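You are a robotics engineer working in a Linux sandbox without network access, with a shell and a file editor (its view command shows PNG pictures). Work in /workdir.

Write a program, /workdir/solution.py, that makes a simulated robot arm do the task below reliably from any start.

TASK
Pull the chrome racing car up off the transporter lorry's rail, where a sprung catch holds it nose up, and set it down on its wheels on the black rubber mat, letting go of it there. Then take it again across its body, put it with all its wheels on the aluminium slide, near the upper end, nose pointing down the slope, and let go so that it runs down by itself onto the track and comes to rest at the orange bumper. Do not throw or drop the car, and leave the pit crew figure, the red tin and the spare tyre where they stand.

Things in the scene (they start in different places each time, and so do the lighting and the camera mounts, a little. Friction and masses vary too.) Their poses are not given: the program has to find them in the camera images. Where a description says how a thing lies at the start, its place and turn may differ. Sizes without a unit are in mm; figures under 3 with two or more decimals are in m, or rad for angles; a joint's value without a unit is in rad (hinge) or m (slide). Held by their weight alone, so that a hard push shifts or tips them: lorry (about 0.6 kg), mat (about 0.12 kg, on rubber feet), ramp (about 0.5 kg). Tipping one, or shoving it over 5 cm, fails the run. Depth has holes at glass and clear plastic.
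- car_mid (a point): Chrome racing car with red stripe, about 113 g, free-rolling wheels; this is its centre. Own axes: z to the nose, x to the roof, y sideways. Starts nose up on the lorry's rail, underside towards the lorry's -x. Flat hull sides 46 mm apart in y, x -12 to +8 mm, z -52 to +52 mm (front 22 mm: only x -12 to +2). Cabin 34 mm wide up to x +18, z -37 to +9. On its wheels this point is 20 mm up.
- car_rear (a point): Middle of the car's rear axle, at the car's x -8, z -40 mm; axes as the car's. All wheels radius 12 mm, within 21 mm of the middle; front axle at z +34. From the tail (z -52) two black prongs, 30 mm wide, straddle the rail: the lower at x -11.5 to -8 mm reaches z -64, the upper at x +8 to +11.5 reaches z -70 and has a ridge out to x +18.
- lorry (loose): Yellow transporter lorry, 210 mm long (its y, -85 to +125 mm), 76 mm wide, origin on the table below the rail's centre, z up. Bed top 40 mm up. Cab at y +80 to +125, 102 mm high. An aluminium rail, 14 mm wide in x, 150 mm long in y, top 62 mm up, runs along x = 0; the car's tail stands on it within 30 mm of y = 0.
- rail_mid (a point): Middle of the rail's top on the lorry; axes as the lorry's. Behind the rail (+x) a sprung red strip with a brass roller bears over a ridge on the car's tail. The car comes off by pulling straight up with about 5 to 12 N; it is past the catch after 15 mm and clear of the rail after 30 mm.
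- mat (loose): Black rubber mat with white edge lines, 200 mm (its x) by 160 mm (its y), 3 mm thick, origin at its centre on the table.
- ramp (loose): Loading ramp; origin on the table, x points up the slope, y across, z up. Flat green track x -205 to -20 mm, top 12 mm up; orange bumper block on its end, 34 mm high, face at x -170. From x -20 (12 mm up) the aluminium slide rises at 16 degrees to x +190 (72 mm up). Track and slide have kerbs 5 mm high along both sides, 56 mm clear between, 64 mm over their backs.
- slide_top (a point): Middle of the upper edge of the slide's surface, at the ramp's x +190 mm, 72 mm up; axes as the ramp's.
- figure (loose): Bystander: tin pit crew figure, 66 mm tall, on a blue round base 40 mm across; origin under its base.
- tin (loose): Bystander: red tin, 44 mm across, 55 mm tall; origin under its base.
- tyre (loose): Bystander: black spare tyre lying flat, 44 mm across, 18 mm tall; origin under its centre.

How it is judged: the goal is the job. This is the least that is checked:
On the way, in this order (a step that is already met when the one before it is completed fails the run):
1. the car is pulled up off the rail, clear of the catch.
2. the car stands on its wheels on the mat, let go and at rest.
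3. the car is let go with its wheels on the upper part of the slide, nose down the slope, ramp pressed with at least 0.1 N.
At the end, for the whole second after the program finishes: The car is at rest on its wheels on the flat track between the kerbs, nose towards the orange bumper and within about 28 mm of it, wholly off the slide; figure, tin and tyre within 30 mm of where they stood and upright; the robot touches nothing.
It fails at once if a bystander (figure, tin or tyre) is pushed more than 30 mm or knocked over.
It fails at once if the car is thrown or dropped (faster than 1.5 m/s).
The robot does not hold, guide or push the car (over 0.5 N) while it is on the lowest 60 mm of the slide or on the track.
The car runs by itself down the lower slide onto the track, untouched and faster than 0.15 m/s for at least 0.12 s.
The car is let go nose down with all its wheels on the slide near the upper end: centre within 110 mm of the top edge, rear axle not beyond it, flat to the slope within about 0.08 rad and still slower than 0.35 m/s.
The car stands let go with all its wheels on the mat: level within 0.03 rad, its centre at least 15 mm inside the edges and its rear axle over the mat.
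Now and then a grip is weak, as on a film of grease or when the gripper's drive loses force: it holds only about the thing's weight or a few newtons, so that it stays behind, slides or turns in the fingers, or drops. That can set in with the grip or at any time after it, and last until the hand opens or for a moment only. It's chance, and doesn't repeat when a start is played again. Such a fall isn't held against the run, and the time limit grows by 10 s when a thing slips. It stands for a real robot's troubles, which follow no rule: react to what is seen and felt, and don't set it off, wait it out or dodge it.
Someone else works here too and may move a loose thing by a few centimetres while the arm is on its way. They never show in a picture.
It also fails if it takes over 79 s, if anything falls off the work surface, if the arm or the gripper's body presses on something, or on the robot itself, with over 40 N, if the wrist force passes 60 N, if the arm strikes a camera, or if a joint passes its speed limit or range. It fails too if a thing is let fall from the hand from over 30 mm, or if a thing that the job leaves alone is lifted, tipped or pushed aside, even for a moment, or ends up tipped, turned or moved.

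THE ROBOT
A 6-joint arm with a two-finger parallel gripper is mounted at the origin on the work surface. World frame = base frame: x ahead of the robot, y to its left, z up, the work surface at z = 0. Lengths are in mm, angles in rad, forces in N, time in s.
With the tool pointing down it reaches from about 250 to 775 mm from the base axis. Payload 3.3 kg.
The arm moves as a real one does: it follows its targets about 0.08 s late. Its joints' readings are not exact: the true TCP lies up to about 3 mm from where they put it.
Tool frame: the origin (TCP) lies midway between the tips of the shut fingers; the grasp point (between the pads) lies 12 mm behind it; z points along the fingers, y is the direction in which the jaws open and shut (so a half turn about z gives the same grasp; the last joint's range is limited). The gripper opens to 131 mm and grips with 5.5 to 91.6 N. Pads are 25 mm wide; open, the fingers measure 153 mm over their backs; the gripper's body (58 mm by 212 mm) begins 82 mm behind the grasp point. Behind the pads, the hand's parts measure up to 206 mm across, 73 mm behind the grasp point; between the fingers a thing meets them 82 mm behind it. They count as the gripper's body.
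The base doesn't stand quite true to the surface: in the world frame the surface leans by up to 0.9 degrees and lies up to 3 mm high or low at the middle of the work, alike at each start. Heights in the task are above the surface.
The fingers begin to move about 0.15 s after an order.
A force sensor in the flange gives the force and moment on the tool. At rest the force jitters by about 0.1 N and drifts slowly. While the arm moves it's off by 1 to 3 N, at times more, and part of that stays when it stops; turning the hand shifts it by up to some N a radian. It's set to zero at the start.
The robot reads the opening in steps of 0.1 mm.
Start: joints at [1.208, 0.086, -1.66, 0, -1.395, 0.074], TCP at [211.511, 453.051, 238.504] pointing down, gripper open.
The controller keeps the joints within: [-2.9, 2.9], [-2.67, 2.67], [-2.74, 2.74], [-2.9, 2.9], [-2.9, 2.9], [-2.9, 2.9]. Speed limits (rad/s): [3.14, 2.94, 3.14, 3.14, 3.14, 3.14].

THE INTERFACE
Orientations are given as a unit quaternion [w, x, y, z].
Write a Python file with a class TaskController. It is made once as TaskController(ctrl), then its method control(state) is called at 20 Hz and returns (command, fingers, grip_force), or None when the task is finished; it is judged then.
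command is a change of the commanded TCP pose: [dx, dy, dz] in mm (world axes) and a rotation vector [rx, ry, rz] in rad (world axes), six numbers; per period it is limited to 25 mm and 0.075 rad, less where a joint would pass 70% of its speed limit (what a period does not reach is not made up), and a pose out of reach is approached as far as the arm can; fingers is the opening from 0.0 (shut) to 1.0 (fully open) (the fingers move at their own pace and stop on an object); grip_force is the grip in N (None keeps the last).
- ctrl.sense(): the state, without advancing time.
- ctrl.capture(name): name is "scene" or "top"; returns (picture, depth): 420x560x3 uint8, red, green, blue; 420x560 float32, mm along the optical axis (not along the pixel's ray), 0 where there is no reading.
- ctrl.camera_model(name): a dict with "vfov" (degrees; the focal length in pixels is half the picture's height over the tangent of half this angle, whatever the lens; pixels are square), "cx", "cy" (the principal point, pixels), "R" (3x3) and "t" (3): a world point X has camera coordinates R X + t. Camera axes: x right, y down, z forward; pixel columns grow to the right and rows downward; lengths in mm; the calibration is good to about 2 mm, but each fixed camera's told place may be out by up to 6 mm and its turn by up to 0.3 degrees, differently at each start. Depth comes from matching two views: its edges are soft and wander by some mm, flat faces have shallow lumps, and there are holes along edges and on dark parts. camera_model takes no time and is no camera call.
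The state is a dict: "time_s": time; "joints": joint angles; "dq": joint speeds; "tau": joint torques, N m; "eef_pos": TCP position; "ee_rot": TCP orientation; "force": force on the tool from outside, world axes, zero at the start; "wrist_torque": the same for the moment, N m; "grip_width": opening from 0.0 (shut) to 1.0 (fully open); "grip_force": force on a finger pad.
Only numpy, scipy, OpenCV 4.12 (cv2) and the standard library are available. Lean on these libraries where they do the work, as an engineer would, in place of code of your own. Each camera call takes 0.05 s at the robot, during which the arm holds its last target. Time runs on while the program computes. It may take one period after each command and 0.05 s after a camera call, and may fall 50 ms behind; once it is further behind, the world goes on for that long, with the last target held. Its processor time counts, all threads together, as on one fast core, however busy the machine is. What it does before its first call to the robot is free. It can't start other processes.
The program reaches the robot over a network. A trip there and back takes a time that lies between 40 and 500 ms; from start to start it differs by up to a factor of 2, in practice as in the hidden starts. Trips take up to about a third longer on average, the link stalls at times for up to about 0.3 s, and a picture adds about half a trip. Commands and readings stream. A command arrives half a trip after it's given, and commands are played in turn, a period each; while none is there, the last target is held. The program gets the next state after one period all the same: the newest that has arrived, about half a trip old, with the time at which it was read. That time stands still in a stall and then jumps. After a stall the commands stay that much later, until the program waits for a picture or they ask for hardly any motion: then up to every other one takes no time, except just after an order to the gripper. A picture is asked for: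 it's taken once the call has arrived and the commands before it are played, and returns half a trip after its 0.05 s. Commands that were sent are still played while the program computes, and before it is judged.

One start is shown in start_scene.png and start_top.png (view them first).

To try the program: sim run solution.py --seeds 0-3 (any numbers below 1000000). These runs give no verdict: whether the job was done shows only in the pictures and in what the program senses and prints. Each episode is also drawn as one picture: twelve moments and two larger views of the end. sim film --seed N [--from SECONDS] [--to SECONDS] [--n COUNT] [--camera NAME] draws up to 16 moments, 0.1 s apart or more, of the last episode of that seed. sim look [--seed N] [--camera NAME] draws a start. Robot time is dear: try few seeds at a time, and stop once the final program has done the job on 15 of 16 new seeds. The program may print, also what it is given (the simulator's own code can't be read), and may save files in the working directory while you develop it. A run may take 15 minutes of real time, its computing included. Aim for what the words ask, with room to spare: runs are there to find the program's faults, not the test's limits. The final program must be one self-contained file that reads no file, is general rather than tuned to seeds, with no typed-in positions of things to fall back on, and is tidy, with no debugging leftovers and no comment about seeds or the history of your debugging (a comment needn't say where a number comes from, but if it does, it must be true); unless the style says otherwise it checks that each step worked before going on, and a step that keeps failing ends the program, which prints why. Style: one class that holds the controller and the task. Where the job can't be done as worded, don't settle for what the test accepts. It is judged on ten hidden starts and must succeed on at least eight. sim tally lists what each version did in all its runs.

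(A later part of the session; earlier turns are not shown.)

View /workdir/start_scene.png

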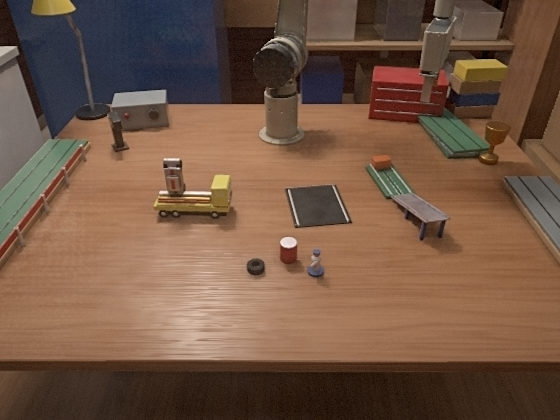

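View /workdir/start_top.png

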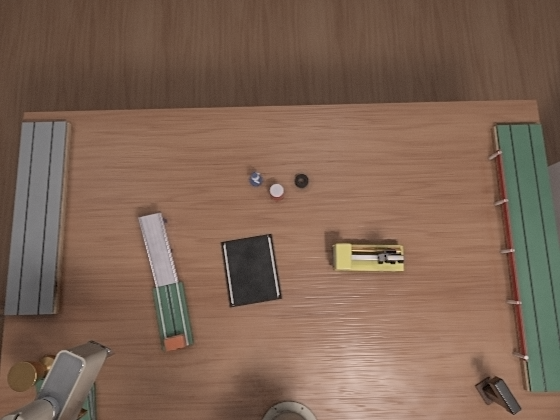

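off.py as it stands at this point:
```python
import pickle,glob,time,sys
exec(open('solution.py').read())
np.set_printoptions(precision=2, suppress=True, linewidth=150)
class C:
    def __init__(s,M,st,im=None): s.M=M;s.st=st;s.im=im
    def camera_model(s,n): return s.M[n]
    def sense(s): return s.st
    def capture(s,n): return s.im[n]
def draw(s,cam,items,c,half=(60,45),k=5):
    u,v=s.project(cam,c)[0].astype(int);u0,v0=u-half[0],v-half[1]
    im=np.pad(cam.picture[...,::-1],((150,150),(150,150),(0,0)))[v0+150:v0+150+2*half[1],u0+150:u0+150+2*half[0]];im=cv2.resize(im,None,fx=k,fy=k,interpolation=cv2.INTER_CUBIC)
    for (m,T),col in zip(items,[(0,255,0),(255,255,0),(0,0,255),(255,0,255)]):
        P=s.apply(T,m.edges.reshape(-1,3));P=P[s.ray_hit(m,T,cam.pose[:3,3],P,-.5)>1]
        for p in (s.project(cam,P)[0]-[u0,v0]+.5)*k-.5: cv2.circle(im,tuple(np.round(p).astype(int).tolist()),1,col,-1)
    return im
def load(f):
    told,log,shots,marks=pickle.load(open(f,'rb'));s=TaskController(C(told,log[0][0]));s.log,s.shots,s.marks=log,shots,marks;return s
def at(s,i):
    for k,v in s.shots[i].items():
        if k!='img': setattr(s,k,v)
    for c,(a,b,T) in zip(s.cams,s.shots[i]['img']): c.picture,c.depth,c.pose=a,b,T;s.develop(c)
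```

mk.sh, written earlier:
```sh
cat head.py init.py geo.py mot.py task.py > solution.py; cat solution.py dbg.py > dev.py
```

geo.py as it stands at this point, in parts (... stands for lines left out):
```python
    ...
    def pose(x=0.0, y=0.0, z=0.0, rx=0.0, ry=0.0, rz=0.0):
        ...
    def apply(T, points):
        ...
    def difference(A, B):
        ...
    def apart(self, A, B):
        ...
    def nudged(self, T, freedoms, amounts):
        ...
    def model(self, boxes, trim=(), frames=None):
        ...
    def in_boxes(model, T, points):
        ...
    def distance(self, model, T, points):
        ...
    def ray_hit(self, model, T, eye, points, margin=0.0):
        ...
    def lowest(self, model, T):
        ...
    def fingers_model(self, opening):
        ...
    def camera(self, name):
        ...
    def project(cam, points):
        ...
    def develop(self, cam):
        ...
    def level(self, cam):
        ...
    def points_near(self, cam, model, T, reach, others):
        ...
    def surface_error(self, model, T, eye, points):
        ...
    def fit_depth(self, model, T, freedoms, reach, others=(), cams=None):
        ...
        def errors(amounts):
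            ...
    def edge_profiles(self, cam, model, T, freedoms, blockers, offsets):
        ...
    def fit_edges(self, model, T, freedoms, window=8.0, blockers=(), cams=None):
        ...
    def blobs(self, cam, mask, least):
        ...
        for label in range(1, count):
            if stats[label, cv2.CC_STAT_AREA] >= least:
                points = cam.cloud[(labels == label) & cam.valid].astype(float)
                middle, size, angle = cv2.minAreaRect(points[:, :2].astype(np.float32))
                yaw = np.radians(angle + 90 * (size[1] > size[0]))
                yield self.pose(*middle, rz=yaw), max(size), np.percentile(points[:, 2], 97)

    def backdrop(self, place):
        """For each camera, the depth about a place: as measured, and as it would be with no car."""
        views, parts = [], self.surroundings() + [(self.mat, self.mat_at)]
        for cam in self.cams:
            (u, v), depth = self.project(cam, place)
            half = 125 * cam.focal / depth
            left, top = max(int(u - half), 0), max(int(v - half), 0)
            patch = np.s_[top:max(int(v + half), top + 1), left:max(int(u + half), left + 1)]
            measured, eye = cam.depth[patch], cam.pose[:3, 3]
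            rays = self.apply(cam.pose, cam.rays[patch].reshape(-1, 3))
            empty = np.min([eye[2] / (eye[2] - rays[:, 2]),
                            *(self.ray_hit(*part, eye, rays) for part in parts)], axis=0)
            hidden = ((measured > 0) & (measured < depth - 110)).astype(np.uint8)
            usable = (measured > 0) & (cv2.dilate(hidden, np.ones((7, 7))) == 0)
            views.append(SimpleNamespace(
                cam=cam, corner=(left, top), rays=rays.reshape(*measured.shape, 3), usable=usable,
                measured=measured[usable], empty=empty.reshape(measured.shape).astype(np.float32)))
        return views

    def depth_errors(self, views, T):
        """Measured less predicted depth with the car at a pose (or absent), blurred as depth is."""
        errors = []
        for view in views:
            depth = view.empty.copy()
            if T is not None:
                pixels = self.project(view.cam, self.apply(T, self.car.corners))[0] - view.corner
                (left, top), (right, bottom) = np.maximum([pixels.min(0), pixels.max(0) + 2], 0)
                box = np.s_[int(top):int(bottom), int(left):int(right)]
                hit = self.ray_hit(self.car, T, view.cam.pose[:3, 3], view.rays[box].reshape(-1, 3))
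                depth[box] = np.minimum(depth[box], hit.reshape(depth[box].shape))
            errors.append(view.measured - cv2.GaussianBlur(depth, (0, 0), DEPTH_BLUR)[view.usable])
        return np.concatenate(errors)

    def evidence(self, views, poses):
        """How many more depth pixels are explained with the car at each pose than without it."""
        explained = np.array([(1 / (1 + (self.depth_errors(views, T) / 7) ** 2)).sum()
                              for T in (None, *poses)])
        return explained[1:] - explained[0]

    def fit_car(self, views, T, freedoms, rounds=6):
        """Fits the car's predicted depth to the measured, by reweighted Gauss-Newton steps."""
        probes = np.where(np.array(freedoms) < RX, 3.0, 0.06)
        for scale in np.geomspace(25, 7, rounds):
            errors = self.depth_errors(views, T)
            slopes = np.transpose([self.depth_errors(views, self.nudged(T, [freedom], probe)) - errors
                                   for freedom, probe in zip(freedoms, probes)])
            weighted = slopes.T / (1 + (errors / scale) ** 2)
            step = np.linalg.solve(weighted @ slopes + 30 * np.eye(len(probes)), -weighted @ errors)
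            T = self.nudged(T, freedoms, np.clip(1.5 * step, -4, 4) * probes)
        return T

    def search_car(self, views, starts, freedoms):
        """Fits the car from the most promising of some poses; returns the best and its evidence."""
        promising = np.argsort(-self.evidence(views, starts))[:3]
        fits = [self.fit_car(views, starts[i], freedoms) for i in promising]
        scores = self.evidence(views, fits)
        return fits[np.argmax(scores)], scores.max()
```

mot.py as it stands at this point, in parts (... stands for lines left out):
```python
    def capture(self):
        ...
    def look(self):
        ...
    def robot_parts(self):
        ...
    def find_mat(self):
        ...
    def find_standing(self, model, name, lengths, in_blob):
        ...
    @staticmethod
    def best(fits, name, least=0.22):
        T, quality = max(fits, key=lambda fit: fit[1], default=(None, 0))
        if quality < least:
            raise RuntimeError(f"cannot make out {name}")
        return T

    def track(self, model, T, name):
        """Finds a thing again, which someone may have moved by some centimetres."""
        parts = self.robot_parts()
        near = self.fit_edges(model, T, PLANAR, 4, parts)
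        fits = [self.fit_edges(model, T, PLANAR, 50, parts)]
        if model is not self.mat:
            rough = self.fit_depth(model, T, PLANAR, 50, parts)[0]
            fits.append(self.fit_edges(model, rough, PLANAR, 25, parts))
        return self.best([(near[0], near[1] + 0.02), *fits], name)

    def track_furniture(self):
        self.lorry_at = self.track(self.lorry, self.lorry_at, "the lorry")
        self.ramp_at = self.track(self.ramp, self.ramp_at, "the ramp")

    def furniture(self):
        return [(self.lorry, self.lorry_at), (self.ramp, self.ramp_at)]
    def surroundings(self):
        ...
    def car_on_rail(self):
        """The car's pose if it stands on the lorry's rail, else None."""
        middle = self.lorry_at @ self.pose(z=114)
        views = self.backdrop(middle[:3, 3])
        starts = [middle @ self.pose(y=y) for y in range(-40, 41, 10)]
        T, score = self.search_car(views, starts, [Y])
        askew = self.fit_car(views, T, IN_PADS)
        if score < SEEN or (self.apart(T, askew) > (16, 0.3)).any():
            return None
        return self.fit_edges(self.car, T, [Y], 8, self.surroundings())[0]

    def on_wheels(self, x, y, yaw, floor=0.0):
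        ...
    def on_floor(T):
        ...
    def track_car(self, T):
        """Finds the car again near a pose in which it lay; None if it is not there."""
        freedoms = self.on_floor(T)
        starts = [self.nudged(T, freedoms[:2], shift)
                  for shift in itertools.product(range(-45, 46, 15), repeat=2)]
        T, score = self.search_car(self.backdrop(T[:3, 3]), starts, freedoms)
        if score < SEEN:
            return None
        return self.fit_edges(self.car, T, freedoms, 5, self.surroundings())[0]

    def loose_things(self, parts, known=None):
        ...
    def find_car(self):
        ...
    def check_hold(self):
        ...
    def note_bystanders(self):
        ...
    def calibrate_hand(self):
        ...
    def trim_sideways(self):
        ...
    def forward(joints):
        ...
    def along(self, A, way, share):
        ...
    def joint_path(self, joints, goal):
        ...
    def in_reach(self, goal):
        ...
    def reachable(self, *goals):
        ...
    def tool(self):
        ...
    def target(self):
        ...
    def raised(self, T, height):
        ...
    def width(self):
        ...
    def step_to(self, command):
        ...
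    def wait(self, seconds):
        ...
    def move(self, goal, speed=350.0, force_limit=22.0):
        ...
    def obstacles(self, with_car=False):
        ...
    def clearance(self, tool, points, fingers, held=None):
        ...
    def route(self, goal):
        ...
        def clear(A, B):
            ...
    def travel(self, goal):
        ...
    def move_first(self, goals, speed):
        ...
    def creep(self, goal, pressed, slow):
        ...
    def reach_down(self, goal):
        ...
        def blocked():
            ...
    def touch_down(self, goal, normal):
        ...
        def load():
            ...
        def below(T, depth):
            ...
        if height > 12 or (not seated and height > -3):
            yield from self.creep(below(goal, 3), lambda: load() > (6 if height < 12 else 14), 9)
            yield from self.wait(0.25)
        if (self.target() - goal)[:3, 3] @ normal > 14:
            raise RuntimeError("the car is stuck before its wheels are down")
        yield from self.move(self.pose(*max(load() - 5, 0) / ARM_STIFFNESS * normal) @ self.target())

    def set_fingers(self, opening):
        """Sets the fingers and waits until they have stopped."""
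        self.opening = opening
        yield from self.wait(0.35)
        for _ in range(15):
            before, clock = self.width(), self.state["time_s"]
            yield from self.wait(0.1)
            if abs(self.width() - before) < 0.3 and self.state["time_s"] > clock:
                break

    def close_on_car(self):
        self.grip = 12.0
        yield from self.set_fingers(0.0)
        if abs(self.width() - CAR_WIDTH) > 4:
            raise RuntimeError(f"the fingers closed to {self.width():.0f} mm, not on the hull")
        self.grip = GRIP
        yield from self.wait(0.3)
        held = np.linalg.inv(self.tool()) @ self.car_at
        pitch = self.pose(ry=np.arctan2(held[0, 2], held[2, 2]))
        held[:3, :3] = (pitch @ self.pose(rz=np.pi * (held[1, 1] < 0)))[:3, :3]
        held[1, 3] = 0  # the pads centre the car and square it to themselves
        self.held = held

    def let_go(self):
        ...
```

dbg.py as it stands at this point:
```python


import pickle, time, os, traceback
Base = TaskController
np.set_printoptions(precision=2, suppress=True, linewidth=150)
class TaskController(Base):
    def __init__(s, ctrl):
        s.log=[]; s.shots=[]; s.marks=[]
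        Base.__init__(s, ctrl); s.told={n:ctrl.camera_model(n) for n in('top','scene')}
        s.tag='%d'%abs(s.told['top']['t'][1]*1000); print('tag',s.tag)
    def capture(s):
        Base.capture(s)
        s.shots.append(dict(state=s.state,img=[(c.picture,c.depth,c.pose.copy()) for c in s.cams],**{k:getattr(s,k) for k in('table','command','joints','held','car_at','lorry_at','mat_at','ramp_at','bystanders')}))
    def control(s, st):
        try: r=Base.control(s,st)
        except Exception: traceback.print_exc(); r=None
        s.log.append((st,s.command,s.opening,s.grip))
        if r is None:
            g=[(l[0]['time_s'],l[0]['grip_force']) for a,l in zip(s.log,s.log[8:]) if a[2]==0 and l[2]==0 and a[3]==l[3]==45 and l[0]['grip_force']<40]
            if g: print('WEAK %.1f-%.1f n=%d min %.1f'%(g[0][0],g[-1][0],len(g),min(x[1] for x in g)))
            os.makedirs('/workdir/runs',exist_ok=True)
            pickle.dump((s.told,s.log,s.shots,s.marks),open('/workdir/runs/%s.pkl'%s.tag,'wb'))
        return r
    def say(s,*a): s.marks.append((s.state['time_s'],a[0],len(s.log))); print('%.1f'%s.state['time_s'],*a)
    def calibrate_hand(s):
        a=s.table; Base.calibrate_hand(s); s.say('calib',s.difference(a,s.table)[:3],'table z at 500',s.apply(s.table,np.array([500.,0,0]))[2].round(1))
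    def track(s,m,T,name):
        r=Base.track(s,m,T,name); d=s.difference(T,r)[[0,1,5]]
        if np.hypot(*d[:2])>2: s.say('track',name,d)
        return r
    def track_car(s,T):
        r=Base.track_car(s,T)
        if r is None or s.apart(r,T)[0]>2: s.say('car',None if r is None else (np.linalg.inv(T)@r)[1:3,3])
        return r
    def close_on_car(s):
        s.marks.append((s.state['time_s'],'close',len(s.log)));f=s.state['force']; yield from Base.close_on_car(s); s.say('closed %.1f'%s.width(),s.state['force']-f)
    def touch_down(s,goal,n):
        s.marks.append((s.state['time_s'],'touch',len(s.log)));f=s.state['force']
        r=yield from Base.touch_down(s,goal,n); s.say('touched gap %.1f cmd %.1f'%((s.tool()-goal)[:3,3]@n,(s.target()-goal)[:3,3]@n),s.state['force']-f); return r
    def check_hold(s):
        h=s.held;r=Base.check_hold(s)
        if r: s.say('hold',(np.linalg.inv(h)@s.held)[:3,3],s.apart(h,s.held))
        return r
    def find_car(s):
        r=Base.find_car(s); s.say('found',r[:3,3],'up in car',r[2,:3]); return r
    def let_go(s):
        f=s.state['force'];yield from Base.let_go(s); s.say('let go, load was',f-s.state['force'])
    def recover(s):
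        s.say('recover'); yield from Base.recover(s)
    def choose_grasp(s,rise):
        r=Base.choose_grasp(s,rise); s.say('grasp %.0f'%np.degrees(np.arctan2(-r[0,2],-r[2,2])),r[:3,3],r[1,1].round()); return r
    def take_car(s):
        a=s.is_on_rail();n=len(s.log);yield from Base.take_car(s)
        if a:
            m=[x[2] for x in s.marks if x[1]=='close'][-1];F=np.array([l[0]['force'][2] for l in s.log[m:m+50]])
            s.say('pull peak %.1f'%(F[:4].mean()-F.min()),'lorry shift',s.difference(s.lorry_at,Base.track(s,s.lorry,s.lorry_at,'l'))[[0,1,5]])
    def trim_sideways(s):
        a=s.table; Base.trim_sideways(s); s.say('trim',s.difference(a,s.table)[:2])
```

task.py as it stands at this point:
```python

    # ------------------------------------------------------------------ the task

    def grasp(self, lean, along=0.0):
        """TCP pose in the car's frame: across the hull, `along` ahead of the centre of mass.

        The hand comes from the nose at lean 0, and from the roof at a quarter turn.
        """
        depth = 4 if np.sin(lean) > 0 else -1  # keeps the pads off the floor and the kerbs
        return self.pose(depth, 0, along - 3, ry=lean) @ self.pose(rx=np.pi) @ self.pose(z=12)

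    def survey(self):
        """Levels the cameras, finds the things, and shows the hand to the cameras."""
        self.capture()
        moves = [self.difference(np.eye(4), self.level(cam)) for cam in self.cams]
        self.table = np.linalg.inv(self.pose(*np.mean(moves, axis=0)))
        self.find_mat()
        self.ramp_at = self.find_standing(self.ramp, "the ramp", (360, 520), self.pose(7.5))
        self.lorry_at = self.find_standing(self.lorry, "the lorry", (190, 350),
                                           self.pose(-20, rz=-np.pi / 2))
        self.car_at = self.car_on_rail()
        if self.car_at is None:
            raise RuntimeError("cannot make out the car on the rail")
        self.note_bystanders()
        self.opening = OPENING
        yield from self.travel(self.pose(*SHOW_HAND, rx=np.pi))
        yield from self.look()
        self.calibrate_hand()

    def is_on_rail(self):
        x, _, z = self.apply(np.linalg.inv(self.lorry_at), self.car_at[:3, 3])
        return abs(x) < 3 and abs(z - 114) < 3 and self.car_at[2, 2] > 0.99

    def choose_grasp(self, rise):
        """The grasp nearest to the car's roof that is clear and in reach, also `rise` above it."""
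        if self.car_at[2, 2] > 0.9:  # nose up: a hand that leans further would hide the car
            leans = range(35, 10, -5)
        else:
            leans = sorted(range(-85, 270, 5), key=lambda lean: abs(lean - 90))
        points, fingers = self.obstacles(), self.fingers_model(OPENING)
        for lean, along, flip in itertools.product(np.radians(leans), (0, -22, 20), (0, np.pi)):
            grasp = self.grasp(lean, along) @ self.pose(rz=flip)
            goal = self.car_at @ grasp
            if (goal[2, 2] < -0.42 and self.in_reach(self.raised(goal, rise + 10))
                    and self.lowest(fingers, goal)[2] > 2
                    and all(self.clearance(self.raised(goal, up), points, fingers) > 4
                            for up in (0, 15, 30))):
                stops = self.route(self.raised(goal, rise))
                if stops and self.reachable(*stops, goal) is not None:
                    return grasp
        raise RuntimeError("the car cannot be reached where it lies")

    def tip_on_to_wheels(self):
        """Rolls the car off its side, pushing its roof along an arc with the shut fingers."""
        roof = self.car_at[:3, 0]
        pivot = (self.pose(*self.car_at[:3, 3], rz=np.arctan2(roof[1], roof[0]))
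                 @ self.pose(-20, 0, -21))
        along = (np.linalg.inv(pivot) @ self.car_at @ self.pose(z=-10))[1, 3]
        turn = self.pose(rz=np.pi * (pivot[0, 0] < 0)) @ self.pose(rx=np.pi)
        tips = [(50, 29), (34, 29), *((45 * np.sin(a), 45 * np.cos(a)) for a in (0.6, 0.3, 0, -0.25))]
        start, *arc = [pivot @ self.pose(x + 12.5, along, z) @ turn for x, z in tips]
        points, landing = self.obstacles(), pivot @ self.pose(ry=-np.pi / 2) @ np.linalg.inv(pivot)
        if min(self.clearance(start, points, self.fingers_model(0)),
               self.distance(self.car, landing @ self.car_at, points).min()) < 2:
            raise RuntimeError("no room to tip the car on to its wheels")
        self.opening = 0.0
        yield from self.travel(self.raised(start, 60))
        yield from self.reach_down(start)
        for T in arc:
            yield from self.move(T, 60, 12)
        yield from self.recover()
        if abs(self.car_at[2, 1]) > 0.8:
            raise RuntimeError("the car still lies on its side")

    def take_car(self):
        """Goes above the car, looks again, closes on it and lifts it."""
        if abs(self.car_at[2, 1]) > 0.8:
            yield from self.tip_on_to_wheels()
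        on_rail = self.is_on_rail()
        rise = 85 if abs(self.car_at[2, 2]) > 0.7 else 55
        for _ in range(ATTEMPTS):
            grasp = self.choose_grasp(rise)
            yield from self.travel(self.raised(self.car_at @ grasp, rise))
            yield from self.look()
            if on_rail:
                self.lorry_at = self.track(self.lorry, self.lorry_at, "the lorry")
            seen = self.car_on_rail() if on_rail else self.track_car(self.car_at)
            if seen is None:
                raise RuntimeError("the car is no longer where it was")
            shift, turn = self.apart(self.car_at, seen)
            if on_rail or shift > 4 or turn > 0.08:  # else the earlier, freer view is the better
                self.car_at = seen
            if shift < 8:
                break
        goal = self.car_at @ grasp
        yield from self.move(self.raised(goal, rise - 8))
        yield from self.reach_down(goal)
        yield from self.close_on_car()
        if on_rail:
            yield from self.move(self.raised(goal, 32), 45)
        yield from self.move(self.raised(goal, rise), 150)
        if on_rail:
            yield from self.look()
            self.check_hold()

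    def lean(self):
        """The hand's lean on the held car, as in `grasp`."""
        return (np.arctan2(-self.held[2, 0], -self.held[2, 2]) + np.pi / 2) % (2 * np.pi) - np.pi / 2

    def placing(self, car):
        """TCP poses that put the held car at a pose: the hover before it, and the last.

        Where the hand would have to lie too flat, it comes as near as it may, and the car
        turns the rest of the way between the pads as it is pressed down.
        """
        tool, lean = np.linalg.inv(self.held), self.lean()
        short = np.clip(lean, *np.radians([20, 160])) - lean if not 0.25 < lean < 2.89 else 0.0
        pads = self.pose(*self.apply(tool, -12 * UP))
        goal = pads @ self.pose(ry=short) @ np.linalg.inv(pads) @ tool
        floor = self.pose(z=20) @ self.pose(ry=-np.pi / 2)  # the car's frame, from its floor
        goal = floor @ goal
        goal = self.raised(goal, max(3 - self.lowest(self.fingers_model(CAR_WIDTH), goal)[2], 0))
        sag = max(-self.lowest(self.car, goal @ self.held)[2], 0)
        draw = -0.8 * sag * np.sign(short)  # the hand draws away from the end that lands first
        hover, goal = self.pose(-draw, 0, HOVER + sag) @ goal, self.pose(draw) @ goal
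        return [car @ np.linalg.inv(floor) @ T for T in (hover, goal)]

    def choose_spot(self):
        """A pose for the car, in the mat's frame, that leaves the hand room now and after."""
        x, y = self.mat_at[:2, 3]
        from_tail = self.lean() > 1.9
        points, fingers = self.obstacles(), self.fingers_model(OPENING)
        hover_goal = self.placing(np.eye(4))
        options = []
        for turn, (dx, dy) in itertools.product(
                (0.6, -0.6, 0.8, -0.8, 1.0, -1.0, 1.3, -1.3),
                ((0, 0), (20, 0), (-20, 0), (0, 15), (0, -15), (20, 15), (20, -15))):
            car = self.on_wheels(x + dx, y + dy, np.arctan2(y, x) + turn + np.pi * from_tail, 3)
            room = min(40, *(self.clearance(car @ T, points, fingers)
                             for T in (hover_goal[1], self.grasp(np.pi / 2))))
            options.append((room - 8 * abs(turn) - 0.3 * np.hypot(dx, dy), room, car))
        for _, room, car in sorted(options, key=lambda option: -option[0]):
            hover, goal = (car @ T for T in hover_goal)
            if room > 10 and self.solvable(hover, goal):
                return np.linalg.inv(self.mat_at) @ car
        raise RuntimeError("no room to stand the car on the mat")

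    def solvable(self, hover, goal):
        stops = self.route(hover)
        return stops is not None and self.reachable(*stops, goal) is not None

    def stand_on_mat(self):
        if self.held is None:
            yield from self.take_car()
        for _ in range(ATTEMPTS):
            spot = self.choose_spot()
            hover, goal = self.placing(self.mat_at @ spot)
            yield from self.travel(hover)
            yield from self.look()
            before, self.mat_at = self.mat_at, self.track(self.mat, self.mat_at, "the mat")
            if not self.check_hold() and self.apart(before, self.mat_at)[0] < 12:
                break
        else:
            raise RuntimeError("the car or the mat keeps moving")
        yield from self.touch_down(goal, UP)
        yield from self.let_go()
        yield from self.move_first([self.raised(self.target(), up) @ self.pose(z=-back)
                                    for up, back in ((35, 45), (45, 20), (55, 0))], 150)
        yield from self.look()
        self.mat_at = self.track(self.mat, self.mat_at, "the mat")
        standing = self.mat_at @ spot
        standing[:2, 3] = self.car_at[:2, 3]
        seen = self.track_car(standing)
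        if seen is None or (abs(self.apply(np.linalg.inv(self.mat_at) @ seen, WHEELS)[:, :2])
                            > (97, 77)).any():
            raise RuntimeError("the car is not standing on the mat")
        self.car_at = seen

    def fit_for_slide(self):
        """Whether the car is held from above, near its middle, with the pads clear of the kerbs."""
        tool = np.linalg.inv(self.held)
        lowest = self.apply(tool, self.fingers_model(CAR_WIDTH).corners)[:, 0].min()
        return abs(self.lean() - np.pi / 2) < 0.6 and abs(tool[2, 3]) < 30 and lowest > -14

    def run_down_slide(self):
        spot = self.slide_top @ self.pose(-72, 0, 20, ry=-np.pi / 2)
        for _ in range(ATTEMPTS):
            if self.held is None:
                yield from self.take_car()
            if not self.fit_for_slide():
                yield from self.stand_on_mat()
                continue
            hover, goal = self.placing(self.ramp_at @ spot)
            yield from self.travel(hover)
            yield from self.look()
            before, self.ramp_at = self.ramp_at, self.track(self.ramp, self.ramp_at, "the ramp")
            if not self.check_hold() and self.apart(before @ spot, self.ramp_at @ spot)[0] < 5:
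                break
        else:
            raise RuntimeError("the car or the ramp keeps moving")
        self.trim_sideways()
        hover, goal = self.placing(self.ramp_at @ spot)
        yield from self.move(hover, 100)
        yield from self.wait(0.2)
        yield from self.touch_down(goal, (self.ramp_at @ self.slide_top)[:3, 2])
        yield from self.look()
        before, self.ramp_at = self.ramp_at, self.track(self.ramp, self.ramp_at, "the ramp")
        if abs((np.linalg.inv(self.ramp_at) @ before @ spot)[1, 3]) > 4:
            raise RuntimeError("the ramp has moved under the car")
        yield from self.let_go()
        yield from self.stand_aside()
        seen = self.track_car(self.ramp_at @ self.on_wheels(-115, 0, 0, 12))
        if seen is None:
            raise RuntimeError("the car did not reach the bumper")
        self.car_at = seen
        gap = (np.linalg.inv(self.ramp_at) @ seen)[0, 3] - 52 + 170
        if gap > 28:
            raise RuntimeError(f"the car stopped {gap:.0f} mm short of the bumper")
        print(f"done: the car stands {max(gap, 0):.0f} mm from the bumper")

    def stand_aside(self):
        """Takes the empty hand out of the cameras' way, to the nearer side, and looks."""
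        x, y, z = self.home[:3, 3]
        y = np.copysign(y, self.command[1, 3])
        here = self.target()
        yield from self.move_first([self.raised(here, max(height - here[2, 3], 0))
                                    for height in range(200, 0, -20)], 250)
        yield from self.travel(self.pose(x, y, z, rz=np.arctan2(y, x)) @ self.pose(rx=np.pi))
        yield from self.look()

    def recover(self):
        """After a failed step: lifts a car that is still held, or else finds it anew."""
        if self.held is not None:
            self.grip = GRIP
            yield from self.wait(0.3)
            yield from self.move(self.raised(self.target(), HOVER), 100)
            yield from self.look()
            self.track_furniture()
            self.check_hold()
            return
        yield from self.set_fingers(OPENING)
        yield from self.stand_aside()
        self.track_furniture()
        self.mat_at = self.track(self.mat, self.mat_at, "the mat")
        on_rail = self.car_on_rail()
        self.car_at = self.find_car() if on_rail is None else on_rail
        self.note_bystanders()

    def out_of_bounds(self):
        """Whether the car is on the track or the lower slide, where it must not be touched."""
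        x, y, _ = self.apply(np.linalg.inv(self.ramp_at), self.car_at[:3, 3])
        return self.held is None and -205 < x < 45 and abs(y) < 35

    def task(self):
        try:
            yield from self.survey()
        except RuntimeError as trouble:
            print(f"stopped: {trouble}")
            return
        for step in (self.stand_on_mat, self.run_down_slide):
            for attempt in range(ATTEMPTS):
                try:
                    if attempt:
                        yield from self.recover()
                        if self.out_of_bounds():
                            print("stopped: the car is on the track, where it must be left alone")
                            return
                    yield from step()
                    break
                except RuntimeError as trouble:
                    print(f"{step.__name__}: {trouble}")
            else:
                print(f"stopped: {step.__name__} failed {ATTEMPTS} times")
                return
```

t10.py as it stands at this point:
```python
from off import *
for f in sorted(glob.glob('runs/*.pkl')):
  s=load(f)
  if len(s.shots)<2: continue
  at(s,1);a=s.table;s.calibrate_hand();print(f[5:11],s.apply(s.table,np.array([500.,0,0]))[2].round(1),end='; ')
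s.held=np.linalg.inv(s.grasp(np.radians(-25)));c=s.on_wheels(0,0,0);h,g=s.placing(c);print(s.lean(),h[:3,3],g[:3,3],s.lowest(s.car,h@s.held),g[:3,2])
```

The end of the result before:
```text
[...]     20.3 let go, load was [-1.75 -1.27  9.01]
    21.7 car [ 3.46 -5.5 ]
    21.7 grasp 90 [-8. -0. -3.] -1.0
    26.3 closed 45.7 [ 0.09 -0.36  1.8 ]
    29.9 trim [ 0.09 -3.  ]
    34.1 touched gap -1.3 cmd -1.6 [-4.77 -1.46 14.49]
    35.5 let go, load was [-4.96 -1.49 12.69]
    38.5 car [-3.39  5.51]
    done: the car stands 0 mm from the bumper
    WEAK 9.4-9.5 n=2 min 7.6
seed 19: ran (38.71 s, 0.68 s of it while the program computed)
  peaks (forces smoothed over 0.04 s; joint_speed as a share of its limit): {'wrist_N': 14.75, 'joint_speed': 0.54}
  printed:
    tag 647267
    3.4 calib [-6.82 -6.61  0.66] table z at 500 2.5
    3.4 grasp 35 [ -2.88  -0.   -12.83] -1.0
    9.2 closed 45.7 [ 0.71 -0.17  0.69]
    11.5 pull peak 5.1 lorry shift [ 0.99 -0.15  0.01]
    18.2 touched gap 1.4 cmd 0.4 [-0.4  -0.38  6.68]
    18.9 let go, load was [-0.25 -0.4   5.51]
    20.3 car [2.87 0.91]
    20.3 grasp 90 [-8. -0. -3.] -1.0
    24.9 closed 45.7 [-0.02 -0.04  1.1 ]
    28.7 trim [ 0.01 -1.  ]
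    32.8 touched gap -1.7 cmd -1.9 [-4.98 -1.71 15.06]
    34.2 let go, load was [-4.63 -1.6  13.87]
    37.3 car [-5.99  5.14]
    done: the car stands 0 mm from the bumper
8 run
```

```bash
cd /workdir; export OMP_NUM_THREADS=1 OPENBLAS_NUM_THREADS=1; cat > t12.py <<'E'
from off import *
R=[]
for tag in '629001 606118 644529 636281 624923 621147 647267 624690 633179 632021 646804 623810'.split():
    s=load('runs/%s.pkl'%tag);at(s,-1);rp=s.track(s.ramp,s.ramp_at,'r');at(s,-2);r=[]
    F=rp@s.slide_top
    print(tag,'tool y in ramp %.1f'%(np.linalg.inv(F)@s.tool())[1,3],'yaw %.3f'%(np.linalg.inv(F)@s.tool())[0,1])
    for cam in s.cams:
        x,y=np.mgrid[15:-115:-.4,45:-45:-.4]
        z=np.where((x<-35)&(x>-81)&(abs(y)<19),38,np.where((x<-19)&(abs(y)<24),28,3)) if cam.name=='top' else np.full(x.shape,38)
        uv=s.project(cam,s.apply(F,np.dstack([x,y,z])))[0].astype('f4');im=cv2.remap(cam.picture[...,::-1],uv,None,cv2.INTER_CUBIC)
        im[::8,112]=(0,255,0);im[::8,[32,192]]=(255,255,0);im[::8,[70,155]]=(0,255,255);r.append(im)
    R.append(np.hstack(r))
cv2.imwrite('pics/z.png',np.vstack([np.hstack(R[i:i+4]) for i in(0,4,8)]))
for tag,i in(('645403',2),):
    s=load('runs/%s.pkl'%tag);at(s,i);T=s.lorry_at;P=s.robot_parts()
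    a=s.fit_edges(s.lorry,T,PLANAR,4,P);b=s.fit_edges(s.lorry,T,PLANAR,50,P);print(a[1],b[1],s.apart(T,b[0]))
    cv2.imwrite('pics/z2.png',np.hstack([draw(s,c,[(s.lorry,T),(s.lorry,b[0])],T[:3,3]+[0,0,60],(70,60),6) for c in s.cams]))
E
python3 t12.py
```

View /workdir/pics/z.png

View /workdir/pics/z2.png

```text
629001 tool y in ramp 2.8 yaw 0.013
606118 tool y in ramp 1.3 yaw 0.007
644529 tool y in ramp 4.7 yaw 0.023
636281 tool y in ramp 0.2 yaw 0.001
624923 tool y in ramp 2.1 yaw 0.009
621147 tool y in ramp 0.1 yaw 0.001
647267 tool y in ramp 0.2 yaw 0.001
624690 tool y in ramp 0.4 yaw 0.001
633179 tool y in ramp -1.6 yaw -0.008
632021 tool y in ramp -1.3 yaw -0.004
646804 tool y in ramp 3.2 yaw 0.018
623810 tool y in ramp 0.1 yaw 0.000
0.44065991044044495 0.48262956738471985 [16.7   0.01]
```

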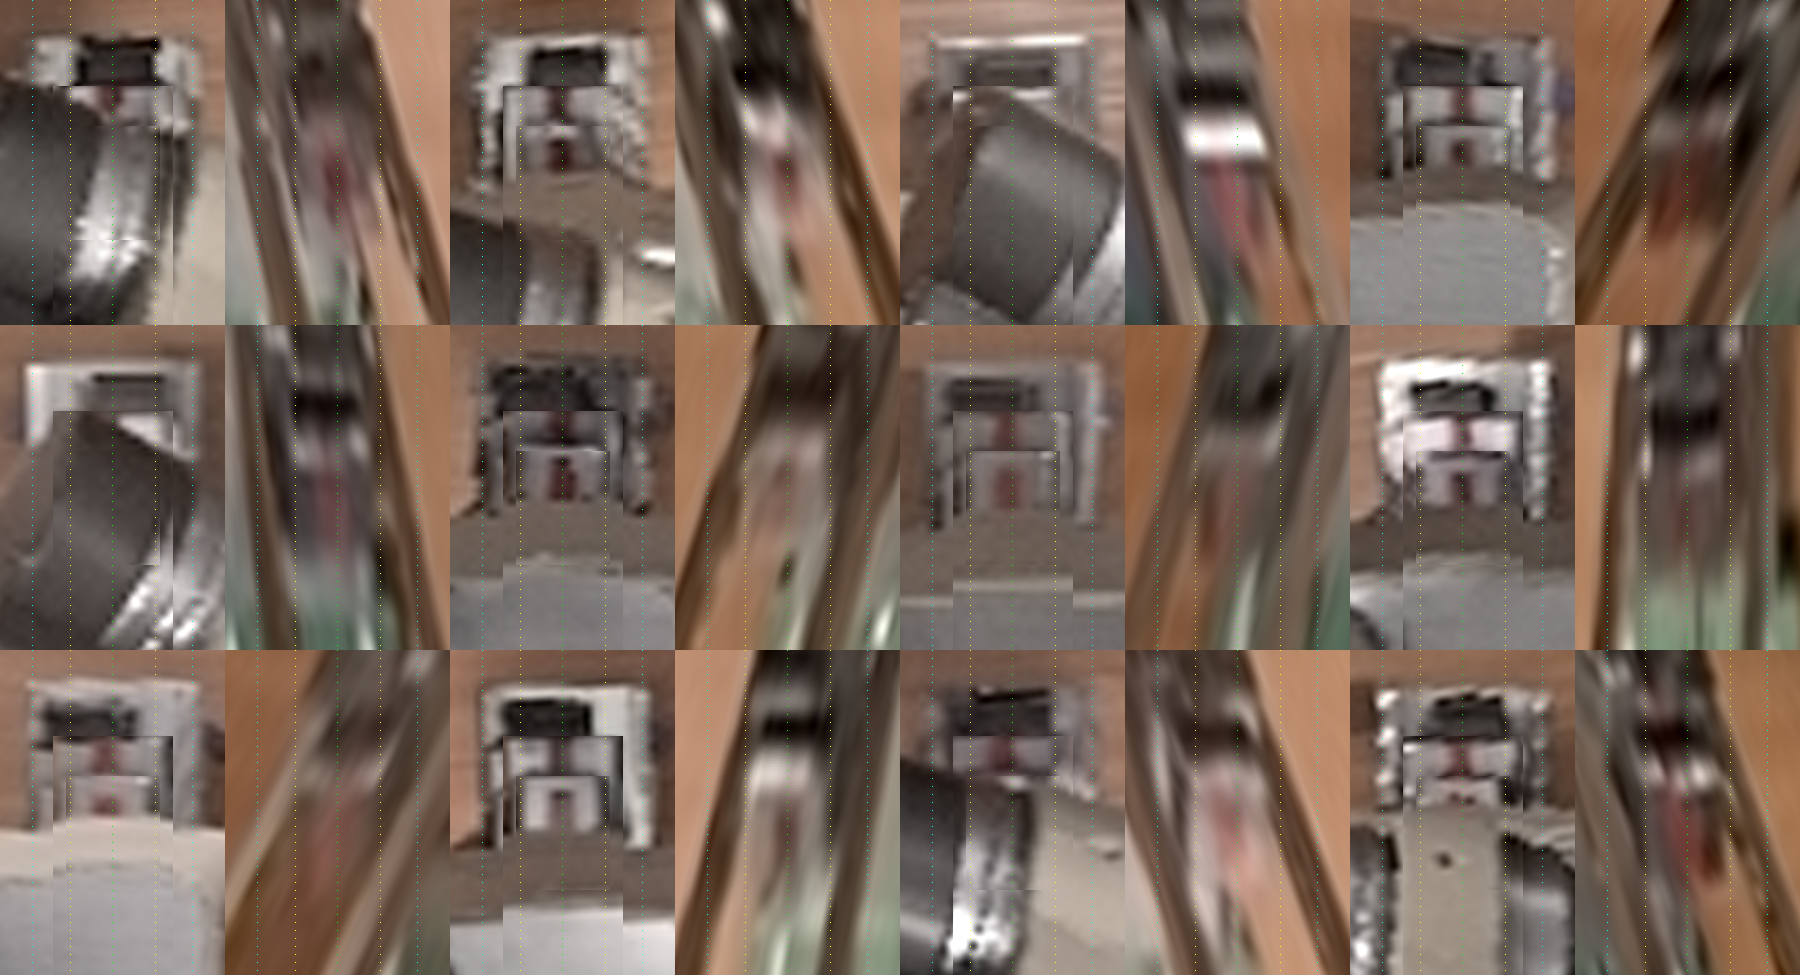

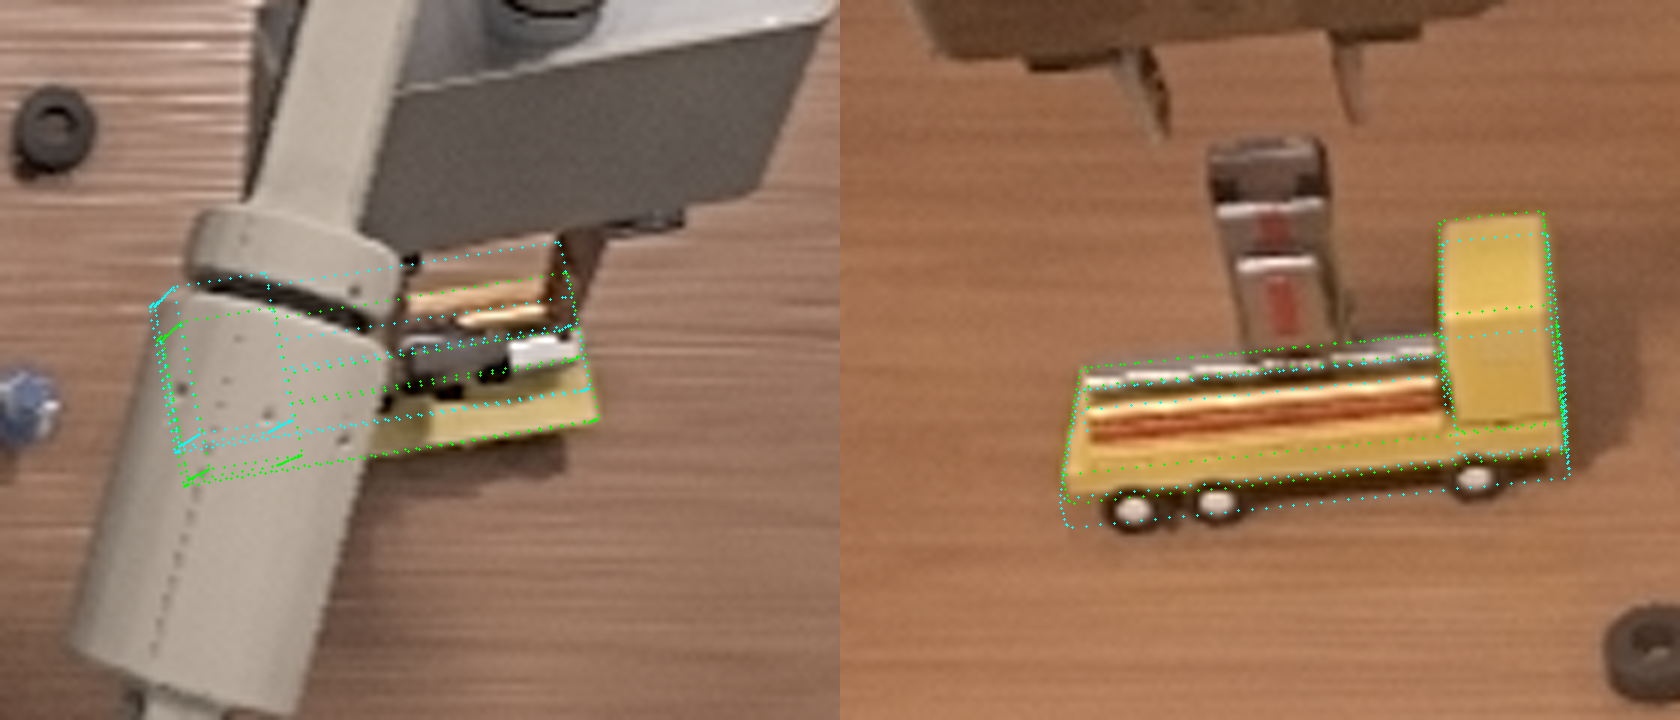

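```bash
cd /workdir; export OMP_NUM_THREADS=1 OPENBLAS_NUM_THREADS=1; python3 - <<'E'
s=open('geo.py').read()
s=s.replace('''    def backdrop(self, place):
        """For each camera, the depth about a place: as measured, and as it would be with no car."""
        views, parts = [], self.surroundings() + [(self.mat, self.mat_at)]
''','''    def backdrop(self, place, model=None):
        """For each camera, the depth about a place: as measured, and as it would be without a
        model (the car, unless another is given)."""
        model = model or self.car
        parts = [part for part in self.surroundings() + [(self.mat, self.mat_at)]
                 if part[0] is not model]
        views, reach = [], model.radius + 50
''').replace("half = 125 * cam.focal","half = reach * cam.focal").replace("(measured < depth - 110)","(measured < depth - reach)")
s=s.replace("                cam=cam, corner=(left, top), rays=rays.reshape(*measured.shape, 3), usable=usable,\n                measured=measured[usable], empty=empty.reshape(measured.shape).astype(np.float32)))","                cam=cam, model=model, corner=(left, top), usable=usable, measured=measured[usable],\n                rays=rays.reshape(*measured.shape, 3),\n                empty=empty.reshape(measured.shape).astype(np.float32)))")
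s=s.replace("self.apply(T, self.car.corners))[0] - view.corner","self.apply(T, view.model.corners))[0] - view.corner").replace("self.ray_hit(self.car, T, view.cam","self.ray_hit(view.model, T, view.cam")
s=s.replace("with the car at a pose (or absent), blurred as depth is","with the model at a pose (or absent), blurred alike").replace("with the car at each pose than without it","with the model at each pose than without")
s=s.replace("def fit_car(","def fit_view(").replace("self.fit_car(","self.fit_view(").replace("Fits the car's predicted depth","Fits the model's predicted depth")
s=s.replace("3.0, 0.06)","3.0, 4 / views[0].model.radius)")
s=s.replace("def search_car(","def search(").replace("Fits the car from the most","Fits from the most")
open('geo.py','w').write(s)
s=open('mot.py').read()
s=s.replace("self.fit_car(","self.fit_view(").replace("self.search_car(","self.search(")
a=s.index("    def track(self");b=s.index("    def track_furniture")
s=s[:a]+'''    def track_mat(self):
        """Finds the mat again, which someone may have moved by some centimetres."""
        parts = self.robot_parts() + self.furniture()
        self.mat_at = self.best([self.fit_edges(self.mat, self.mat_at, PLANAR, window, parts)
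                                 for window in (4, 50)], "the mat")

    def track(self, model, T, name):
        """The pose of the lorry or the ramp. As the arm may hide much of it, the pose from the
        earlier, freer view stands unless the depth shows that the thing has been moved."""
        views, parts = self.backdrop(T[:3, 3], model), self.robot_parts()
        fits = [self.fit_edges(model, T, PLANAR, 50, parts)[0],
                self.fit_depth(model, T, PLANAR, 50, parts)[0]]
        if self.apart(T, fits[0])[0] > 5:
            fits = [self.fit_view(views, fit, PLANAR, 4) for fit in fits]
        unmoved, *scores = self.evidence(views, [T, *fits])
        moved = self.best(zip(fits, np.maximum(scores, unmoved)), name, 3 * SEEN)
        if max(scores) < 1.1 * unmoved:
            return T
        moved = self.fit_view(views, fits[np.argmax(scores)], PLANAR, 4)
        moved = self.fit_edges(model, moved, PLANAR, 5, parts)[0]
        return moved if (self.apart(T, moved) > (5, 0.04)).any() else T

'''+s[b:]
s=s.replace("        moved = self.best(zip(fits, np.maximum(scores, unmoved)), name, 3 * SEEN)\n","        if max(unmoved, *scores) < 3 * SEEN:\n            raise RuntimeError(f\"cannot make out {name}\")\n")
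s=s.replace("        if self.apart(T, fits[0])[0] > 5:\n            fits = [self.fit_view(views, fit, PLANAR, 4) for fit in fits]\n","        fits = [self.fit_view(views, fit, PLANAR, 3) for fit in fits]\n")
a=s.index("    def set_fingers");b=s.index("    def close_on_car")
s=s[:a]+'''    def set_fingers(self, opening):
        """Sets the fingers, and waits until they are there or have closed on something."""
        self.opening = opening
        for _ in range(60):
            yield from self.wait(PERIOD)
            if abs(self.width() - opening) < 3 or (not opening and self.state["grip_force"] > 0.4):
                yield from self.wait(0.2)
                return
        raise RuntimeError(f"the fingers are stuck at {self.width():.0f} mm")

'''+s[b:]
s=s.replace('''        if abs(self.width() - CAR_WIDTH) > 4:
''','''        for _ in range(10):  # the first finger to touch may still be pushing the car over
            if self.width() > CAR_WIDTH + 1:
                yield from self.wait(PERIOD)
        if abs(self.width() - CAR_WIDTH) > 4:
''')
open('mot.py','w').write(s)
s=open('task.py').read()
s=s.replace('''            before, self.mat_at = self.mat_at, self.track(self.mat, self.mat_at, "the mat")
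''','''            before = self.mat_at
            self.track_mat()
''').replace('''self.mat_at = self.track(self.mat, self.mat_at, "the mat")''',"self.track_mat()")
s=s.replace("for lean, along, flip in itertools.product(np.radians(leans), (0, -22, 20), (0, np.pi)):","flips = (0,) if self.is_on_rail() else (0, np.pi)\n        for along, lean, flip in itertools.product((0, -22, 20), np.radians(leans), flips):")
s=s.replace("if stops and self.reachable(*stops, goal) is not None:\n                    return grasp","if stops and self.reachable(*stops, self.raised(goal, rise + 8), goal) is not None:\n                    return grasp")
open('task.py','w').write(s)
s=open('dbg.py').read()
s+='''    def track_mat(s):
        a=s.mat_at;Base.track_mat(s)
        if s.apart(a,s.mat_at)[0]>3: s.say('mat',s.difference(a,s.mat_at)[[0,1,5]])
'''
open('dbg.py','w').write(s)
E
sh mk.sh; cat > t13.py <<'E'
from off import *
from multiprocessing import Pool
def one(f):
    s=load(f);rng=np.random.default_rng(1);out=[]
    if len(s.shots)<4 or 'bystanders' not in s.shots[0] : return ''
    L,Rm=s.shots[1]['lorry_at'],s.shots[1]['ramp_at']
    for i,m,T in((2,s.lorry,L),(-3,s.ramp,Rm),(-2,s.ramp,Rm)):
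        at(s,i);s.lorry_at,s.ramp_at=L,Rm;t=time.process_time();e=[s.apart(T,s.track(m,T,'x'))[0]];t=time.process_time()-t
        for k in range(7):
            an=rng.uniform(0,6.3);r=rng.uniform(14,42);T0=T@s.pose(r*np.cos(an),r*np.sin(an),rz=rng.uniform(-.08,.08))
            try: D=np.linalg.inv(T)@s.track(m,T0,'x');e.append(np.hypot(*D[:2,3]) if m is s.lorry else abs(s.apply(D,np.array([120.,0,0]))[1]))
            except RuntimeError: e.append(-1)
        out.append('%s %.2f'%(np.round(e).astype(int),t))
    return f[5:11]+' '+' '.join(out)
with Pool(4) as p: print('\n'.join(x for x in p.map(one,sorted(glob.glob('runs/*.pkl'))) if x))
E
python3 t13.py
```

```text
606118 [0 1 1 1 1 1 1 1] 0.21 [0 0 0 0 0 0 0 0] 0.21 [0 1 1 1 0 0 0 0] 0.14
610373 [0 0 0 0 0 0 0 0] 0.16 [0 0 0 0 0 0 0 0] 0.19 [0 1 1 1 1 1 1 1] 0.17
617641 [6 6 6 1 6 6 5 6] 0.24 [0 2 2 2 2 2 2 2] 0.21 [0 2 2 2 0 2 2 0] 0.17
621147 [0 1 1 1 1 1 1 1] 0.09 [0 1 1 3 1 3 1 1] 0.22 [0 1 1 1 1 1 1 1] 0.17
623810 [0 0 1 0 1 0 0 0] 0.20 [0 0 1 2 1 1 1 0] 0.19 [0 1 1 1 1 1 1 1] 0.14
624278 [0 1 0 0 0 0 0 0] 0.15 [0 1 1 1 1 1 1 1] 0.14 [0 1 1 2 1 1 1 1] 0.17
624690 [0 0 0 0 0 0 0 0] 0.14 [0 1 1 1 1 1 1 1] 0.18 [0 0 0 0 0 0 0 0] 0.13
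624923 [0 1 0 1 0 0 1 1] 0.12 [0 2 2 2 2 2 1 2] 0.13 [0 1 1 2 1 1 0 1] 0.14
629001 [0 1 1 1 1 1 1 1] 0.14 [0 3 4 4 4 4 3 4] 0.13 [ 0  5  5  5  5  5 -1  5] 0.13
631068 [0 1 1 1 1 1 1 1] 0.09 [0 2 2 2 2 2 2 2] 0.15 [0 1 1 1 1 1 1 1] 0.12
632021 [0 1 1 1 1 1 1 1] 0.11 [0 2 2 2 2 2 2 2] 0.19 [0 3 3 3 3 3 3 3] 0.17
633179 [0 2 2 2 2 2 2 1] 0.15 [0 1 1 1 1 1 1 1] 0.27 [0 1 1 1 1 1 1 1] 0.16
636281 [0 1 1 1 1 1 0 1] 0.12 [0 3 2 3 3 3 3 3] 0.24 [0 2 2 2 1 1 1 1] 0.18
643392 [0 0 0 0 1 1 0 0] 0.11 [0 0 1 0 1 0 1 0] 0.16 [0 1 1 0 0 0 1 0] 0.14
644529 [0 1 1 1 1 1 1 1] 0.08 [0 3 3 3 3 4 3 3] 0.12 [0 4 3 3 3 3 3 3] 0.13
645403 [0 0 0 0 0 0 0 0] 0.12 [0 1 1 1 1 1 1 1] 0.22 [0 0 0 0 0 0 0 0] 0.20
646686 [0 2 2 2 2 2 2 2] 0.12 [0 4 4 4 4 4 4 4] 0.20 [0 3 3 3 3 3 3 3] 0.17
646804 [0 1 1 1 1 1 1 1] 0.15 [0 3 1 1 1 4 1 4] 0.10 [0 4 4 4 4 4 4 4] 0.11
647267 [0 1 1 1 1 1 1 1] 0.14 [0 0 2 0 0 0 0 0] 0.17 [0 0 1 1 1 0 1 1] 0.19
```

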